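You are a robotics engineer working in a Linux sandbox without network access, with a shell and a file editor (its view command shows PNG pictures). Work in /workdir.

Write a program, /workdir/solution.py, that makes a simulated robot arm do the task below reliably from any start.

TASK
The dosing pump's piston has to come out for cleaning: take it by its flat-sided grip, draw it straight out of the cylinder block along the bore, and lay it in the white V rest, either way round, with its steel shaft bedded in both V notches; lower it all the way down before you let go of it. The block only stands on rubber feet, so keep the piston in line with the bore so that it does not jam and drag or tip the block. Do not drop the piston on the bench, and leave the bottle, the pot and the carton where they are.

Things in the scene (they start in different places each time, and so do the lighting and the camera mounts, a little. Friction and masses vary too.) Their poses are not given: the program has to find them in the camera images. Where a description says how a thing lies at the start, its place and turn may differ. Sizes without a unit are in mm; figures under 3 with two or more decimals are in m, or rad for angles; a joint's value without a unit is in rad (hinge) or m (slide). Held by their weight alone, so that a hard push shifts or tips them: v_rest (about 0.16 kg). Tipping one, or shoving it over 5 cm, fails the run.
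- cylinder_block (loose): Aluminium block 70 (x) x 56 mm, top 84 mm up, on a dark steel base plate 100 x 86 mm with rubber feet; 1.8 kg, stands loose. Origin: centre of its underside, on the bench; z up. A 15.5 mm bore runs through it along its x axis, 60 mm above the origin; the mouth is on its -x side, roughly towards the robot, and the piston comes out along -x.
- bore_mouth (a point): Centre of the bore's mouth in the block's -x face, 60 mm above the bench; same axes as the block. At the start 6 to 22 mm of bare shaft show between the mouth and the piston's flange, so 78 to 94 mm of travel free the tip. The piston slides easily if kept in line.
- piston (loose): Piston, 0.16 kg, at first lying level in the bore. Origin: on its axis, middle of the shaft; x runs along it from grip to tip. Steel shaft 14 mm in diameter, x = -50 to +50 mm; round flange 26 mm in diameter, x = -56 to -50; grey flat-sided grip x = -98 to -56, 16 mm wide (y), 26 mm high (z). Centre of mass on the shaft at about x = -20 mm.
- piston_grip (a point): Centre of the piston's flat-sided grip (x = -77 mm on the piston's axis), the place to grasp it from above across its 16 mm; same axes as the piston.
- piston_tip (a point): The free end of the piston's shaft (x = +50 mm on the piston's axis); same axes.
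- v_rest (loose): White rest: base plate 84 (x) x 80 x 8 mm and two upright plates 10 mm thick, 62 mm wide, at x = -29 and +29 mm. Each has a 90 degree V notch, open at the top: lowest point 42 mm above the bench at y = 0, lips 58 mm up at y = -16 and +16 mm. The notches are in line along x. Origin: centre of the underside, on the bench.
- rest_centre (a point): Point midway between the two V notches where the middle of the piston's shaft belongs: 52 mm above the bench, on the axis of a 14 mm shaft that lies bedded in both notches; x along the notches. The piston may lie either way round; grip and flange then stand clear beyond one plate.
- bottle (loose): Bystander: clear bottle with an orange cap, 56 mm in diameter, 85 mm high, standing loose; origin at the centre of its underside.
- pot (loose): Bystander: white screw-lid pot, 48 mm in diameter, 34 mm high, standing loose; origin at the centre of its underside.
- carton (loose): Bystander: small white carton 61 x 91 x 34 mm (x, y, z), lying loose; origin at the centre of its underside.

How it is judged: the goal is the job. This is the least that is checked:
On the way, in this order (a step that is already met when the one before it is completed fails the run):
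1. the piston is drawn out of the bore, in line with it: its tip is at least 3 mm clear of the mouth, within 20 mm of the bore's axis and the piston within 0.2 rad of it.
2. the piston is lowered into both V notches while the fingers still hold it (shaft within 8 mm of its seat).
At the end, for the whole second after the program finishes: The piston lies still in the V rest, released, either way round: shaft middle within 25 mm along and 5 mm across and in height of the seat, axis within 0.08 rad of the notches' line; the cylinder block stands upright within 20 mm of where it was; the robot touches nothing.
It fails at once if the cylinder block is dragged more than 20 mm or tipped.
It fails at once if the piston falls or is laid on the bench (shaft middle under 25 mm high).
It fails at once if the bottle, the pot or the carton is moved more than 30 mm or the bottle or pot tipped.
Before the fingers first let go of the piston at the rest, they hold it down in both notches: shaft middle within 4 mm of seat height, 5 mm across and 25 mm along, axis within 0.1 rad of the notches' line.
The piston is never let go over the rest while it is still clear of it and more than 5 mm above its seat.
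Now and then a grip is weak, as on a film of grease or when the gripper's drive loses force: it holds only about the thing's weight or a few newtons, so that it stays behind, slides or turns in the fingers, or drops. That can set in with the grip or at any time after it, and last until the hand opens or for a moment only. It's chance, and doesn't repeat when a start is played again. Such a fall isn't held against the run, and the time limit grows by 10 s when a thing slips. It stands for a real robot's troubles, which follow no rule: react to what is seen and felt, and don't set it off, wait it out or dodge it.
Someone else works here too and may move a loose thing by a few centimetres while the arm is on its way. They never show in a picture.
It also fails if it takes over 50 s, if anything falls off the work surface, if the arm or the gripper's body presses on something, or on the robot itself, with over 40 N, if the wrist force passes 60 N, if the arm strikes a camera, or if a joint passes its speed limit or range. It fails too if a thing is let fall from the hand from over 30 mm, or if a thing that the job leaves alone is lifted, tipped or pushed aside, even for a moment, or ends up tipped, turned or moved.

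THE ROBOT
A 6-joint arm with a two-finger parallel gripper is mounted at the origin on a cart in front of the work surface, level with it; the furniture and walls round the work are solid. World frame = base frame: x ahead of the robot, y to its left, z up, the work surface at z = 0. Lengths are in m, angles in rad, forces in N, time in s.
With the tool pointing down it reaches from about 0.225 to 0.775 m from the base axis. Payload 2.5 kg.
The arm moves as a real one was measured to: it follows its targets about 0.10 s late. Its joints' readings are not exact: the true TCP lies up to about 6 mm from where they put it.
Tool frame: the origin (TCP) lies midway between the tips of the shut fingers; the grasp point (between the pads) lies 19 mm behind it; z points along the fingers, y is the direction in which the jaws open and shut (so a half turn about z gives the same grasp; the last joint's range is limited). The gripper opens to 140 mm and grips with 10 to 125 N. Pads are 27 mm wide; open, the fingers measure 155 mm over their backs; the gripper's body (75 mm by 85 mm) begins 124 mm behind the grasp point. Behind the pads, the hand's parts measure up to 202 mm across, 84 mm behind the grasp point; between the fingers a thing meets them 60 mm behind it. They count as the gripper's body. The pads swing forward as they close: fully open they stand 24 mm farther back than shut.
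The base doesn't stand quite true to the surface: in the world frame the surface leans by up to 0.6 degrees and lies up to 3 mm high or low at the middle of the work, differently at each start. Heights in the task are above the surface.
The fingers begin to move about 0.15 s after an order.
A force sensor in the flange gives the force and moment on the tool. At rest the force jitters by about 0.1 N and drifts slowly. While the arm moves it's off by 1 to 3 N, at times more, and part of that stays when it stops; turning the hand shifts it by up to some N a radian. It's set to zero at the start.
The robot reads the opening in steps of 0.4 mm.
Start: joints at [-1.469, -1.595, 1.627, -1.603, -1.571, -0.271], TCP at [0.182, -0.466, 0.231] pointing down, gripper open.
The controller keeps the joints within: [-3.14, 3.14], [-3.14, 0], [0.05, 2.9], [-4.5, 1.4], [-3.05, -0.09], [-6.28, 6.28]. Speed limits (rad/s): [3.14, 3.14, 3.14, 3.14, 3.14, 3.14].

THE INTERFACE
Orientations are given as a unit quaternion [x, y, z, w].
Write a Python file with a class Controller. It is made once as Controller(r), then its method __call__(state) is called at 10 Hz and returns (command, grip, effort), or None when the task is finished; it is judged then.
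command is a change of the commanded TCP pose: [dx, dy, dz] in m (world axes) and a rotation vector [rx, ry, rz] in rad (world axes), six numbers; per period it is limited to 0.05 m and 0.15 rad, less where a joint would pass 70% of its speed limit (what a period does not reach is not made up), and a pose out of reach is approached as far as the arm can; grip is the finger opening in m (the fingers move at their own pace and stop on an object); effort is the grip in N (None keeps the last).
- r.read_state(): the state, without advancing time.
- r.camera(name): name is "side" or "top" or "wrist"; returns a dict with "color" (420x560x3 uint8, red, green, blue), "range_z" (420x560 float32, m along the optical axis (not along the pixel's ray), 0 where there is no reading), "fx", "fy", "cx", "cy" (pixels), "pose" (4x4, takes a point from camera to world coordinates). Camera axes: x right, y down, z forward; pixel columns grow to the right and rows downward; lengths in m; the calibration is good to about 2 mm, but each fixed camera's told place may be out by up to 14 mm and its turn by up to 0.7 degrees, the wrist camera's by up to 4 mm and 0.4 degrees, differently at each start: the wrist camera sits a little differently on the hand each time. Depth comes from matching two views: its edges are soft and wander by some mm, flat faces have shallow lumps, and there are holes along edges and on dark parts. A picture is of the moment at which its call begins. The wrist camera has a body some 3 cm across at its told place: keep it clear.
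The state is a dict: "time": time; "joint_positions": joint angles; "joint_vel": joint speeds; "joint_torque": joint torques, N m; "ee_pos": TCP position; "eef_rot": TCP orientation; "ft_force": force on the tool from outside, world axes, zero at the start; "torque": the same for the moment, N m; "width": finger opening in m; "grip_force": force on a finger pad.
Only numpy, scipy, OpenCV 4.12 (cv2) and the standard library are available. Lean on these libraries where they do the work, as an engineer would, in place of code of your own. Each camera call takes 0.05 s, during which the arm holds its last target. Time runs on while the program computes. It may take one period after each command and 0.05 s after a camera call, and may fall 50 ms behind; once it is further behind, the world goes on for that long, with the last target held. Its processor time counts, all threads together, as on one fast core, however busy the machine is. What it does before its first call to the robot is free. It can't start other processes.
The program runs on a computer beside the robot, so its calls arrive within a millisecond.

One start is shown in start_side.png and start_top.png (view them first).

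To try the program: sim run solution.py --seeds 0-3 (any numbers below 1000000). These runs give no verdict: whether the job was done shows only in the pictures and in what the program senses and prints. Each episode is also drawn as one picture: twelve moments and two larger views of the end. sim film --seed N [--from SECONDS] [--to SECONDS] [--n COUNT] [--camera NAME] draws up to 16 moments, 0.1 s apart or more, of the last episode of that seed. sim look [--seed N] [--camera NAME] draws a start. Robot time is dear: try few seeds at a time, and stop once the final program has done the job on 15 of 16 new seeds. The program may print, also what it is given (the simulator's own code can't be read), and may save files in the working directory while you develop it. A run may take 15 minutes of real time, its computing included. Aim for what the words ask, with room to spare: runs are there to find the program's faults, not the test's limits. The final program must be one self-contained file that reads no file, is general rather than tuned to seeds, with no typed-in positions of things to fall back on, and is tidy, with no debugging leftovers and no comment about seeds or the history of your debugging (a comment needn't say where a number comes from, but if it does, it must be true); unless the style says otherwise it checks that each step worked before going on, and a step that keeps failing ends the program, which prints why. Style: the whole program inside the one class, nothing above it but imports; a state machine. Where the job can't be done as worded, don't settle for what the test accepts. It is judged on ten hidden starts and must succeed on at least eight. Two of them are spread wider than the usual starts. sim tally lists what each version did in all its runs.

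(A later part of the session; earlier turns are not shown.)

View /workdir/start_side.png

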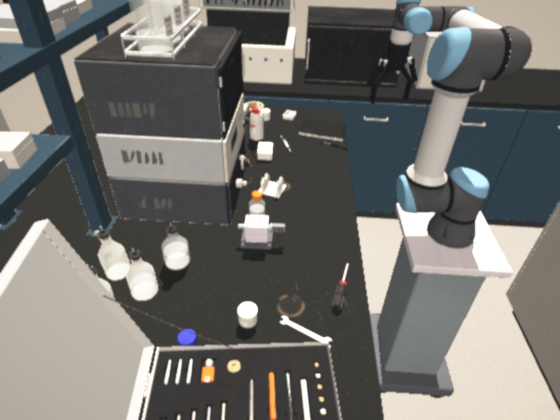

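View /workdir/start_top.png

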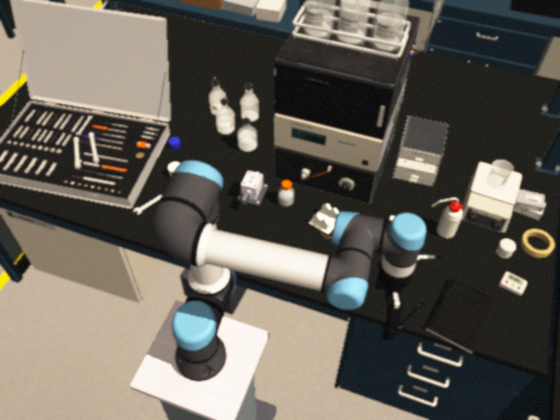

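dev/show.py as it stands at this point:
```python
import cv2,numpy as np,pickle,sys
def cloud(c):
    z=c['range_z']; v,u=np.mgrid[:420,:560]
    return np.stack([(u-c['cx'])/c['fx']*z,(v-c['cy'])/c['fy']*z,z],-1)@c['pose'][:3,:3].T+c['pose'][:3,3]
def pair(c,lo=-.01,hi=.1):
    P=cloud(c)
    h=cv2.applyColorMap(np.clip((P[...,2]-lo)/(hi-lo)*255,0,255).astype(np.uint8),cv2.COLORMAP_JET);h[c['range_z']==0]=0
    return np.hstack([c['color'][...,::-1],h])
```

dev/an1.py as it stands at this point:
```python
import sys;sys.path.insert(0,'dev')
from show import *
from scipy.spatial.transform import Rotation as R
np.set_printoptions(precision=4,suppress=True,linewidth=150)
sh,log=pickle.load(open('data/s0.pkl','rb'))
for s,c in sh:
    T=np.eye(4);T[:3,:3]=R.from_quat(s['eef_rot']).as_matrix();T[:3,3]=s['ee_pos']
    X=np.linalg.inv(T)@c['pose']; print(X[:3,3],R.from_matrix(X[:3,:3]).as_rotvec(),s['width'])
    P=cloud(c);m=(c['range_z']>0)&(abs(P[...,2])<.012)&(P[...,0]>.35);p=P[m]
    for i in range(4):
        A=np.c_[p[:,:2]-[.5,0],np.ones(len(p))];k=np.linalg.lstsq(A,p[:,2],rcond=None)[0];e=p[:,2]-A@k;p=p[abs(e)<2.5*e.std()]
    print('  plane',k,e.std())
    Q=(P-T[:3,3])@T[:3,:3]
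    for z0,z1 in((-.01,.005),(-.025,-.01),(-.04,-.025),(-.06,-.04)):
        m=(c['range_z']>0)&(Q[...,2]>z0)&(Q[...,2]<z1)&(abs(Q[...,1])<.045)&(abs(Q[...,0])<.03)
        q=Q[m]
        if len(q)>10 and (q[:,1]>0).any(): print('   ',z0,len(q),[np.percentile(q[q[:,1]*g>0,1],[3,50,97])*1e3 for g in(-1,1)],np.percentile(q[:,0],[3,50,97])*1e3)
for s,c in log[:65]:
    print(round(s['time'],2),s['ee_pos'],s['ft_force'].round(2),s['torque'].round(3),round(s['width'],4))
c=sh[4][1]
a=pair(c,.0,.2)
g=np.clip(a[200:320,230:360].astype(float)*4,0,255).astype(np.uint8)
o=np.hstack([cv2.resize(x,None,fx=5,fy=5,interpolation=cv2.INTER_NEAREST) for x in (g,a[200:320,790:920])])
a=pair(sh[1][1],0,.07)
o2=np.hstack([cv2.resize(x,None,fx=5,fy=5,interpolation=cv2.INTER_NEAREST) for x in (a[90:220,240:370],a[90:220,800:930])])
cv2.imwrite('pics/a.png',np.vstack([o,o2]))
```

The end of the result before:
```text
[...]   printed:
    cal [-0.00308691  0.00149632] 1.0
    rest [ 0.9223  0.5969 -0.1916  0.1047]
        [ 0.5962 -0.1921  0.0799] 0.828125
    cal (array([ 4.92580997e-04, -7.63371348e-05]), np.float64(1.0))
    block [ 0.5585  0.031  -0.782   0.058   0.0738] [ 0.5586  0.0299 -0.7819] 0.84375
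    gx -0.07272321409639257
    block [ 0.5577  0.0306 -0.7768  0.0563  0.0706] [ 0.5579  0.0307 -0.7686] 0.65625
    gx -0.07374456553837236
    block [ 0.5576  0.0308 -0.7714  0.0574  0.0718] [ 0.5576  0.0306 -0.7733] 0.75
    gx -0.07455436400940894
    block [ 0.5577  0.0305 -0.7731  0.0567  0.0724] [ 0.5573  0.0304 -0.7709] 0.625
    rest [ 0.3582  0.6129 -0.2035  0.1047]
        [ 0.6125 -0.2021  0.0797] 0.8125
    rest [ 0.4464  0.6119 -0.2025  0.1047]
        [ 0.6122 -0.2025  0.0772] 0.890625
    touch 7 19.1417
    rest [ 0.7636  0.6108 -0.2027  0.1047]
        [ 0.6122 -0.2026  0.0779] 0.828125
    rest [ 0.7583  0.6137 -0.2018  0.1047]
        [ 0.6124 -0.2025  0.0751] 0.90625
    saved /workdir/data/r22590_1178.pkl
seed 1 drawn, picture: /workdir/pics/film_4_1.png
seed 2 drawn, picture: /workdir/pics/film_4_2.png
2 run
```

```bash
cd /workdir; cat > dev/sheet.py <<'E'
import sys;sys.path.insert(0,'dev')
from show import *
sh,log=pickle.load(open(sys.argv[1],'rb'))
idx=eval(sys.argv[2]) if len(sys.argv)>2 else range(len(sh))
ims=[]
for i in idx:
    s,c,n=sh[i]; z=s['ee_pos'][2]
    a=pair(c,0,max(.1,min(z+.05,.2)))
    a=np.hstack([a[20:320,160:430],a[20:320,720:990]]).copy()
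    cv2.putText(a,'%d t=%.1f'%(i,s['time']),(3,14),0,.5,(0,255,255),1); ims.append(a)
while len(ims)%3: ims.append(ims[0]*0)
cv2.imwrite('pics/a.png',np.vstack([np.hstack(ims[i:i+3]) for i in range(0,len(ims),3)]))
E
cat > dev/ft.py <<'E'
import pickle,sys,numpy as np
from scipy.spatial.transform import Rotation as R
np.set_printoptions(precision=2,suppress=True,linewidth=170,floatmode='fixed')
sh,log=pickle.load(open(sys.argv[1],'rb'));t0,t1=map(float,sys.argv[2:4]);f0=None
for l in log:
    s=l[0]
    if t0<=s['time']<=t1:
        if f0 is None: f0=s['ft_force'];m0=s['torque']
        M=R.from_quat(s['eef_rot']).as_matrix()@np.diag([1,-1,-1])
        print('%.2f'%s['time'],s['ee_pos']*1e3,'lag',(s['ee_pos']-l[2])@M*1e3,'F',(s['ft_force']-f0)@M,'M',(s['torque']-m0)@M,'w %.1f g %.1f'%(s['width']*1e3,s['grip_force']),l[3])
E
python3 dev/sheet.py data/r22590_1178.pkl 'range(3,15)'; python3 dev/ft.py data/r22593_1179.pkl 7.5 21
```

View /workdir/pics/a.png

View /workdir/pics/film_4_2.png

```text
7.53 [519.00 215.42  94.30] lag [ 0.06  0.27 13.25] F [0.00 0.00 0.00] M [0.00 0.00 0.00] w 40.1 g 0.0 None
7.62 [519.16 215.36  89.41] lag [ 0.14  0.40 22.49] F [ 0.31 -0.13  0.11] M [-0.01  0.00  0.00] w 40.1 g 0.0 None
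7.72 [519.20 215.24  78.95] lag [ 0.13  0.49 26.16] F [ 0.57 -0.74  0.49] M [-0.02 -0.01  0.00] w 40.1 g 0.0 None
7.83 [519.13 215.06  65.35] lag [ 0.05  0.49 22.91] F [0.72 0.99 0.72] M [-0.02  0.01  0.02] w 40.1 g 0.0 None
7.92 [518.95 214.88  52.11] lag [-0.09  0.39 13.45] F [-0.12 -0.42 -0.31] M [0.01 0.01 0.02] w 40.1 g 0.0 None
8.03 [518.79 214.71  42.89] lag [-0.21  0.24  4.23] F [ 0.82  0.46 -1.04] M [-0.01 -0.01  0.00] w 40.1 g 0.0 None
8.12 [518.83 214.67  39.14] lag [-0.17  0.12  0.48] F [ 0.80 -0.53 -0.78] M [-0.02 -0.00  0.02] w 40.1 g 0.0 None
8.22 [518.96 214.69  38.64] lag [-0.05  0.04 -0.01] F [ 0.53 -0.20 -0.17] M [-0.00 -0.00  0.01] w 40.1 g 0.0 None
8.32 [519.03 214.70  38.64] lag [ 0.03  0.10 -0.06] F [ 0.76 -0.19 -0.22] M [-0.01  0.00  0.01] w 40.1 g 0.0 None
8.47 [519.03 214.70  38.66] lag [ 0.10  0.28 -0.14] F [ 0.68 -0.30 -0.34] M [ 0.01 -0.02  0.03] w 40.1 g 0.0 None
8.57 [519.09 214.60  38.72] lag [ 0.10  0.26 -0.12] F [ 0.48 -0.25 -0.36] M [-0.01 -0.00  0.03] w 40.1 g 0.0 None
8.68 [519.15 214.44  38.78] lag [ 0.03  0.11 -0.06] F [ 0.52 -0.11 -0.28] M [-0.02 -0.01  0.02] w 40.1 g 0.0 None
8.78 [519.20 214.36  38.84] lag [ 0.01  0.02 -0.01] F [ 0.52 -0.08 -0.55] M [-0.01 -0.00  0.02] w 40.1 g 0.0 None
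8.88 [519.20 214.35  38.84] lag [ 0.01  0.01 -0.00] F [ 0.55 -0.08 -0.22] M [-0.01 -0.02  0.01] w 40.1 g 0.0 None
8.97 [519.20 214.35  38.84] lag [ 0.00  0.01 -0.01] F [ 0.52  0.07 -0.40] M [-0.01 -0.00  0.01] w 40.1 g 0.0 None
9.07 [519.20 214.34  38.84] lag [-0.01  0.00 -0.00] F [ 0.45 -0.05 -0.32] M [-0.01 -0.01  0.01] w 30.2 g 0.0 None
9.18 [519.28 214.36  38.96] lag [ 0.07 -0.04  0.12] F [-0.11  0.21  2.53] M [0.15 0.14 0.05] w 13.2 g 69.8 None
9.28 [519.31 214.38  39.01] lag [ 0.10 -0.05  0.17] F [0.01 0.28 1.80] M [0.09 0.11 0.04] w 13.2 g 69.8 None
9.38 [519.30 214.39  39.00] lag [ 0.10 -0.04  0.16] F [-0.29  0.00  1.94] M [0.10 0.10 0.03] w 13.2 g 69.8 None
9.47 [519.30 214.38  39.00] lag [ 0.09 -0.04  0.16] F [0.01 0.17 2.06] M [0.10 0.10 0.04] w 13.2 g 69.8 None
9.57 [519.30 214.38  39.00] lag [ 0.09 -0.04  0.16] F [0.00 0.19 1.98] M [0.11 0.09 0.02] w 13.2 g 69.8 None
9.68 [519.30 214.38  39.00] lag [ 0.70 -0.04  0.15] F [0.22 0.26 1.84] M [0.11 0.09 0.04] w 13.2 g 69.8 None
9.82 [519.24 214.33  39.02] lag [ 2.41 -0.03  0.15] F [1.37 0.03 1.10] M [ 0.03 -0.32  0.03] w 13.2 g 69.7 None
9.93 [518.69 213.75  39.03] lag [ 4.50 -0.05  0.11] F [1.33 0.12 0.73] M [ 0.01 -0.31  0.03] w 13.2 g 69.7 None
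10.03 [517.32 212.41  39.05] lag [ 6.45 -0.04  0.06] F [ 1.58 -0.21  0.39] M [ 0.04 -0.28  0.03] w 13.2 g 69.7 None
10.12 [515.13 210.29  39.06] lag [ 8.08  0.01 -0.03] F [ 1.75 -0.14  0.27] M [ 0.08 -0.23  0.04] w 13.2 g 69.7 None
10.22 [512.31 207.53  39.12] lag [ 9.41  0.05 -0.08] F [ 1.57 -0.08 -0.62] M [ 0.14 -0.20  0.05] w 13.2 g 69.7 None
10.32 [508.92 204.21  39.20] lag [10.32  0.09 -0.13] F [ 1.41 -0.23 -0.52] M [ 0.21 -0.18  0.07] w 13.2 g 69.6 None
10.43 [505.13 200.48  39.30] lag [10.78  0.12 -0.17] F [ 1.51  0.59 -0.95] M [ 0.28 -0.13  0.08] w 13.2 g 69.5 None
10.53 [501.12 196.49  39.41] lag [10.78  0.14 -0.20] F [ 1.00  0.38 -1.57] M [ 0.27 -0.11  0.09] w 13.2 g 69.5 None
10.62 [497.06 192.44  39.55] lag [10.33  0.14 -0.20] F [ 1.59 -0.26 -2.38] M [ 0.26 -0.09  0.08] w 13.2 g 69.5 None
10.72 [493.06 188.51  39.66] lag [ 9.40  0.18 -0.22] F [ 1.17  0.56 -2.15] M [ 0.33 -0.07  0.12] w 13.2 g 69.5 None
10.82 [489.36 184.89  39.78] lag [ 8.09  0.22 -0.21] F [ 1.63  1.62 -1.90] M [ 0.37 -0.06  0.13] w 13.2 g 69.4 None
10.93 [486.11 181.69  39.86] lag [ 6.41  0.26 -0.22] F [ 1.30  0.84 -2.23] M [ 0.42 -0.04  0.16] w 13.2 g 69.4 None
11.03 [483.47 179.06  39.96] lag [ 4.47  0.26 -0.20] F [ 1.23  1.15 -2.03] M [ 0.43 -0.06  0.16] w 13.2 g 69.4 None
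11.12 [481.59 177.13  40.08] lag [ 2.39  0.23 -0.11] F [ 1.48  0.97 -2.31] M [ 0.44 -0.07  0.17] w 13.2 g 69.4 None
11.22 [480.36 175.98  40.07] lag [ 0.70  0.29 -0.14] F [ 0.99  1.05 -2.04] M [ 0.46 -0.07  0.17] w 13.2 g 69.4 None
11.32 [479.92 175.55  40.08] lag [ 0.08  0.29 -0.14] F [ 1.24  0.80 -2.12] M [ 0.46 -0.08  0.17] w 13.2 g 69.4 None
11.43 [479.87 175.47  40.09] lag [-0.01  0.27 -0.13] F [ 1.51  0.84 -2.11] M [ 0.46 -0.08  0.16] w 13.2 g 69.4 None
11.53 [479.84 175.46  40.07] lag [ 0.73  0.28 -0.15] F [ 1.31  0.99 -2.17] M [ 0.44 -0.11  0.15] w 13.2 g 69.4 None
11.68 [479.71 175.32  40.07] lag [ 2.79  0.28 -0.15] F [ 1.19  0.65 -2.10] M [ 0.46 -0.10  0.18] w 13.2 g 69.4 None
11.78 [478.96 174.60  40.08] lag [ 5.32  0.29 -0.16] F [ 1.64  1.10 -2.30] M [ 0.45 -0.13  0.18] w 13.2 g 69.4 None
11.88 [477.22 172.92  40.07] lag [ 7.57  0.33 -0.20] F [ 1.27  1.28 -1.90] M [ 0.51 -0.12  0.19] w 13.2 g 69.4 None
11.97 [474.67 170.34  40.15] lag [ 9.37  0.31 -0.16] F [ 1.16  0.80 -1.74] M [ 0.57 -0.15  0.21] w 13.2 g 69.4 None
12.07 [471.32 167.04  40.19] lag [10.48  0.33 -0.17] F [ 2.09  1.42 -2.52] M [ 0.62 -0.15  0.23] w 13.2 g 69.4 None
12.18 [467.48 163.25  40.26] lag [10.91  0.36 -0.17] F [ 1.55  2.11 -2.14] M [ 0.67 -0.14  0.28] w 13.2 g 69.4 None
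12.28 [463.38 159.19  40.32] lag [10.57  0.38 -0.18] F [ 1.75  2.02 -2.29] M [ 0.71 -0.14  0.29] w 13.2 g 69.4 None
12.38 [459.40 154.98  40.41] lag [ 9.44  0.22 -0.17] F [ 0.52 -0.75 -3.08] M [-0.07  0.13  0.02] w 13.2 g 69.3 None
12.47 [455.71 151.15  40.48] lag [ 7.70  0.11 -0.15] F [ 0.86 -0.10 -2.73] M [-0.01  0.11  0.01] w 13.2 g 69.3 None
12.57 [452.53 147.97  40.54] lag [ 5.45  0.11 -0.15] F [ 1.16 -0.13 -2.37] M [-0.00  0.13  0.03] w 13.2 g 69.3 None
12.68 [450.13 145.58  40.59] lag [ 2.83  0.11 -0.15] F [ 1.18 -0.09 -2.10] M [-0.01  0.12  0.02] w 13.2 g 69.3 None
12.78 [448.69 144.13  40.61] lag [ 0.78  0.10 -0.15] F [ 0.65 -0.14 -2.70] M [-0.00  0.15  0.02] w 13.2 g 69.3 None
12.88 [448.14 143.58  40.62] lag [ 0.00  0.10 -0.15] F [ 1.12 -0.25 -2.93] M [-0.01  0.12  0.01] w 13.2 g 69.3 None
12.97 [448.03 143.50  40.61] lag [-0.13  0.12 -0.16] F [ 1.12 -0.54 -3.00] M [-0.01  0.13  0.01] w 13.2 g 69.3 None
13.07 [448.02 143.49  40.61] lag [-0.07  0.03 -5.90] F [ 1.18 -0.11 -2.76] M [0.00 0.12 0.01] w 13.2 g 69.3 None
13.22 [447.83 143.47  41.96] lag [ -0.04  -0.07 -19.54] F [ 1.17 -0.60 -3.65] M [-0.01  0.13  0.03] w 13.2 g 69.3 None
13.32 [447.68 143.46  49.15] lag [  0.02  -0.18 -30.89] F [ 1.38 -0.34 -4.91] M [-0.01  0.14 -0.00] w 13.2 g 69.3 None
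13.43 [447.93 143.47  63.80] lag [  0.20  -0.34 -31.24] F [ 0.60 -0.88 -4.48] M [-0.00  0.12  0.01] w 13.2 g 69.3 None
13.53 [448.26 143.50  81.03] lag [  0.28  -0.35 -19.74] F [ 0.60 -0.60 -3.93] M [-0.01  0.11 -0.00] w 13.2 g 69.3 None
13.62 [448.47 143.52  94.28] lag [ 0.27 -0.27 -6.48] F [ 0.81 -0.68 -2.13] M [-0.01  0.10  0.02] w 13.2 g 69.3 None
13.72 [448.37 143.50  99.83] lag [ 0.12 -0.13 -0.93] F [ 0.70 -0.16 -2.89] M [0.01 0.10 0.02] w 13.2 g 69.3 None
13.82 [448.14 143.49 100.58] lag [-0.06  0.04 -0.19] F [ 0.94 -0.34 -3.81] M [-0.01  0.13  0.01] w 13.2 g 69.3 None
13.93 [448.06 143.48 100.61] lag [ 1.79  2.81 -0.13] F [ 0.93 -0.13 -3.80] M [0.01 0.14 0.03] w 13.2 g 69.3 None
14.07 [448.17 142.66 100.57] lag [ 6.89 10.20 -0.07] F [ 1.22  0.20 -3.22] M [0.05 0.09 0.02] w 13.2 g 69.3 None
14.18 [448.97 138.22 100.52] lag [13.20 19.57  0.04] F [ 1.81  0.28 -2.00] M [0.11 0.04 0.02] w 13.2 g 69.3 None
14.28 [450.83 127.96 100.38] lag [18.66 28.64  0.15] F [ 0.94  0.67 -2.11] M [0.11 0.04 0.03] w 13.2 g 69.3 None
14.38 [453.72 111.98 100.13] lag [22.49 36.75  0.21] F [ 0.88  0.51 -2.16] M [0.09 0.05 0.02] w 13.2 g 69.3 None
14.47 [457.48  91.03  99.80] lag [24.36 43.48  0.23] F [ 1.58  1.71 -3.21] M [0.08 0.06 0.03] w 13.2 g 69.3 None
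14.57 [461.93  66.18  99.44] lag [24.24 48.38  0.25] F [ 1.50  1.17 -2.97] M [0.05 0.07 0.02] w 13.2 g 69.3 None
14.68 [466.83  38.64  99.01] lag [22.31 50.99  0.22] F [ 2.40 -1.02 -2.87] M [0.01 0.08 0.01] w 13.2 g 69.3 None
14.78 [471.91   9.82  98.58] lag [19.04 50.99  0.18] F [ 2.59 -1.71 -3.33] M [-0.01  0.11  0.00] w 13.2 g 69.3 None
14.88 [476.93 -18.87  98.15] lag [15.02 48.16  0.14] F [ 1.59 -2.29 -1.69] M [-0.05  0.11  0.00] w 13.2 g 69.3 None
14.97 [481.60 -45.97  97.73] lag [10.84 42.59  0.07] F [ 1.66 -2.16 -2.56] M [-0.07  0.12  0.01] w 13.2 g 69.3 None
15.07 [485.75 -70.14  97.34] lag [ 7.04 34.52 -0.01] F [ 2.14 -2.67 -2.21] M [-0.10  0.13 -0.01] w 13.2 g 69.3 None
15.18 [489.15 -90.13  97.00] lag [ 3.94 24.44 -0.10] F [ 1.78 -2.75 -3.41] M [-0.13  0.13  0.00] w 13.2 g 69.3 None
15.28 [ 491.65 -104.97   96.75] lag [ 1.61 12.94 -0.17] F [ 1.68 -1.94 -3.20] M [-0.15  0.13 -0.01] w 13.2 g 69.3 None
15.38 [ 493.16 -113.89   96.64] lag [ 0.29  3.98 -0.18] F [ 2.42 -3.73 -2.99] M [-0.17  0.12 -0.01] w 13.2 g 69.3 None
15.47 [ 493.72 -117.23   96.54] lag [-0.12  0.61 -0.24] F [ 2.00 -2.91 -2.66] M [-0.11  0.12 -0.01] w 13.2 g 69.3 None
15.57 [ 493.82 -117.71   96.55] lag [-0.16  0.13 -0.22] F [ 2.06 -2.25 -2.93] M [-0.02  0.11 -0.00] w 13.2 g 69.3 None
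15.68 [ 493.85 -117.73   96.57] lag [-0.24  0.22  3.67] F [ 1.98 -2.27 -2.84] M [-0.01  0.12 -0.01] w 13.2 g 69.3 None
16.09 [ 493.99 -117.79   95.67] lag [-0.39  0.43 12.92] F [ 1.61 -2.62 -2.48] M [-0.01  0.10 -0.00] w 13.2 g 69.3 None
16.19 [ 494.21 -117.89   90.75] lag [-0.48  0.59 20.54] F [ 1.76 -2.44 -1.69] M [-0.01  0.09  0.00] w 13.2 g 69.4 None
16.29 [ 494.38 -118.03   80.84] lag [-0.53  0.58 20.78] F [ 2.35 -2.28 -1.67] M [-0.04  0.09 -0.01] w 13.2 g 69.3 None
16.39 [ 494.42 -118.09   69.19] lag [-0.49  0.49 13.01] F [ 2.44 -2.16 -2.69] M [-0.02  0.11 -0.00] w 13.2 g 69.3 None
16.49 [ 494.38 -118.10   60.25] lag [-0.42  0.38  4.06] F [ 1.74 -2.33 -3.23] M [-0.02  0.12 -0.02] w 13.2 g 69.3 None
16.59 [ 494.47 -118.14   56.52] lag [-0.30  0.27  0.34] F [ 2.00 -2.34 -2.92] M [-0.03  0.09 -0.01] w 13.2 g 69.3 None
16.69 [ 494.58 -118.22   55.98] lag [-0.21  0.16 -0.19] F [ 2.01 -2.52 -2.05] M [-0.03  0.10 -0.01] w 13.2 g 69.3 None
16.79 [ 494.63 -118.25   55.98] lag [-0.17  0.13  2.71] F [ 1.84 -2.29 -2.16] M [-0.03  0.09 -0.01] w 13.2 g 69.3 None
17.22 [ 494.73 -118.30   55.31] lag [-0.06  0.08  9.06] F [ 1.95 -2.33 -2.12] M [-0.04  0.08  0.01] w 13.2 g 69.3 None
17.32 [ 494.72 -118.30   51.74] lag [-0.02  0.08 12.51] F [ 2.40 -2.87 -2.41] M [-0.03  0.09  0.00] w 13.2 g 69.3 None
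17.42 [ 494.55 -118.27   45.27] lag [-0.09  0.10  8.95] F [ 1.90 -2.64 -2.66] M [-0.03  0.10 -0.01] w 13.2 g 69.3 None
17.52 [ 494.27 -118.15   39.25] lag [-0.24  0.21  2.93] F [ 2.41 -2.65 -3.08] M [-0.03  0.10 -0.02] w 13.2 g 69.3 None
17.62 [ 494.21 -118.12   36.52] lag [-0.26  0.22  0.19] F [ 2.04 -2.22 -2.95] M [-0.01  0.10  0.00] w 13.2 g 69.3 None
17.72 [ 494.29 -118.17   36.14] lag [-0.19  0.15 -0.19] F [ 2.24 -2.30 -2.61] M [-0.02  0.11 -0.01] w 13.2 g 69.3 None
17.82 [ 494.33 -118.17   36.14] lag [-0.16  0.14  0.41] F [ 2.02 -2.31 -2.59] M [-0.03  0.11  0.01] w 13.2 g 69.3 None
17.97 [ 494.36 -118.19   36.00] lag [-0.15  0.12  0.88] F [ 2.29 -2.19 -2.36] M [-0.04  0.10 -0.01] w 13.2 g 69.3 None
18.07 [ 494.34 -118.19   35.47] lag [-0.16  0.13  0.94] F [ 2.17 -2.16 -2.26] M [-0.01  0.11  0.00] w 13.2 g 69.3 None
18.17 [ 494.35 -118.19   34.89] lag [-0.16  0.13  0.96] F [ 1.99 -2.60 -2.16] M [-0.02  0.10 -0.01] w 13.2 g 69.3 None
18.27 [ 494.33 -118.19   34.27] lag [-0.17  0.13  0.94] F [ 2.22 -2.78 -2.32] M [-0.02  0.11 -0.02] w 13.2 g 69.3 None
18.37 [ 494.33 -118.18   33.67] lag [-0.17  0.14  0.94] F [ 2.18 -2.79 -2.06] M [-0.03  0.10  0.00] w 13.2 g 69.3 None
18.47 [ 494.34 -118.19   33.07] lag [-0.16  0.13  0.95] F [ 1.84 -2.74 -1.98] M [-0.02  0.09 -0.02] w 13.2 g 69.3 None
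18.57 [ 494.39 -118.24   32.52] lag [-0.13  0.07  0.99] F [ 1.60 -3.13 -1.17] M [-0.21  0.07 -0.05] w 13.2 g 69.4 None
18.67 [ 494.51 -118.31   32.11] lag [-0.03 -0.04  0.58] F [ 0.42 -2.11  3.17] M [0.17 0.39 0.01] w 13.2 g 69.9 None
18.77 [ 494.62 -118.35   31.88] lag [ 0.07 -0.11  0.36] F [-0.62 -0.87  6.46] M [0.47 0.68 0.05] w 13.2 g 70.3 None
18.87 [ 494.63 -118.36   31.87] lag [ 0.08 -0.12  0.34] F [-0.82 -1.18  6.45] M [0.50 0.71 0.06] w 13.2 g 70.3 None
18.97 [ 494.62 -118.36   31.87] lag [ 0.07 -0.12  0.35] F [-0.89 -1.11  6.35] M [0.50 0.71 0.05] w 13.2 g 70.3 None
19.07 [ 494.63 -118.36   31.87] lag [ 0.08 -0.12  0.35] F [-0.85 -1.06  6.45] M [0.49 0.71 0.06] w 13.2 g 70.3 None
19.39 [ 494.63 -118.36   31.87] lag [ 0.08 -0.12  0.35] F [-0.88 -1.08  6.26] M [0.49 0.72 0.05] w 13.2 g 70.3 None
19.49 [ 494.60 -118.30   31.72] lag [ 0.07 -0.06  0.20] F [ 2.18 -2.83 -0.33] M [-0.03 -0.01 -0.01] w 23.4 g 0.0 None
19.59 [ 494.52 -118.26   31.55] lag [0.01 0.00 0.03] F [ 2.02 -2.95 -0.46] M [-0.02  0.00 -0.01] w 39.7 g 0.0 None
19.69 [ 494.51 -118.26   31.52] lag [-0.00  0.00 -0.00] F [ 2.00 -2.90 -0.20] M [-0.01 -0.01 -0.01] w 40.1 g 0.0 None
19.79 [ 494.53 -118.26   31.52] lag [ 0.01 -0.00 -0.00] F [ 2.04 -2.71 -0.62] M [-0.01 -0.02  0.00] w 40.1 g 0.0 None
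19.89 [ 494.52 -118.25   31.52] lag [ 0.06 -0.04 -3.97] F [ 2.07 -2.60 -0.60] M [-0.02 -0.01 -0.01] w 40.1 g 0.0 None
20.04 [ 494.39 -118.19   32.46] lag [  0.09  -0.07 -14.13] F [ 1.60 -2.45 -0.96] M [-0.03  0.00 -0.01] w 40.1 g 0.0 None
20.14 [ 494.28 -118.14   37.62] lag [  0.14  -0.13 -25.01] F [ 1.86 -2.18 -1.60] M [-0.01  0.02 -0.00] w 40.1 g 0.0 None
20.24 [ 494.36 -118.19   48.95] lag [  0.29  -0.28 -31.47] F [ 2.34 -2.04 -1.86] M [-0.03 -0.00  0.01] w 40.1 g 0.0 None
20.34 [ 494.53 -118.28   64.75] lag [  0.43  -0.40 -31.71] F [ 2.29 -2.61 -1.47] M [-0.03 -0.01  0.01] w 40.1 g 0.0 None
20.44 [ 494.68 -118.35   81.93] lag [  0.47  -0.43 -25.63] F [ 3.18 -2.12 -1.85] M [-0.04 -0.01  0.00] w 40.1 g 0.0 None
20.54 [ 494.77 -118.40   97.03] lag [  0.39  -0.36 -14.49] F [ 2.62 -2.42 -0.02] M [-0.02 -0.00  0.00] w 40.1 g 0.0 None
20.64 [ 494.81 -118.41  107.08] lag [ 0.30 -0.27 -4.44] F [ 1.70 -2.32 -0.32] M [-0.05  0.01 -0.00] w 40.1 g 0.0 None
20.74 [ 494.72 -118.37  111.01] lag [ 0.18 -0.16 -0.51] F [ 1.81 -2.52 -0.56] M [-0.03 -0.00 -0.00] w 40.1 g 0.0 None
20.84 [ 494.57 -118.28  111.52] lag [ 0.05 -0.03 -0.00] F [ 1.88 -2.71 -1.07] M [-0.00  0.02 -0.01] w 40.1 g 0.0 None
20.94 [ 494.53 -118.26  111.53] lag [ 0.01 -0.00  0.00] F [ 1.97 -2.64 -1.38] M [-0.02  0.01 -0.01] w 40.1 g 0.0 None
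```

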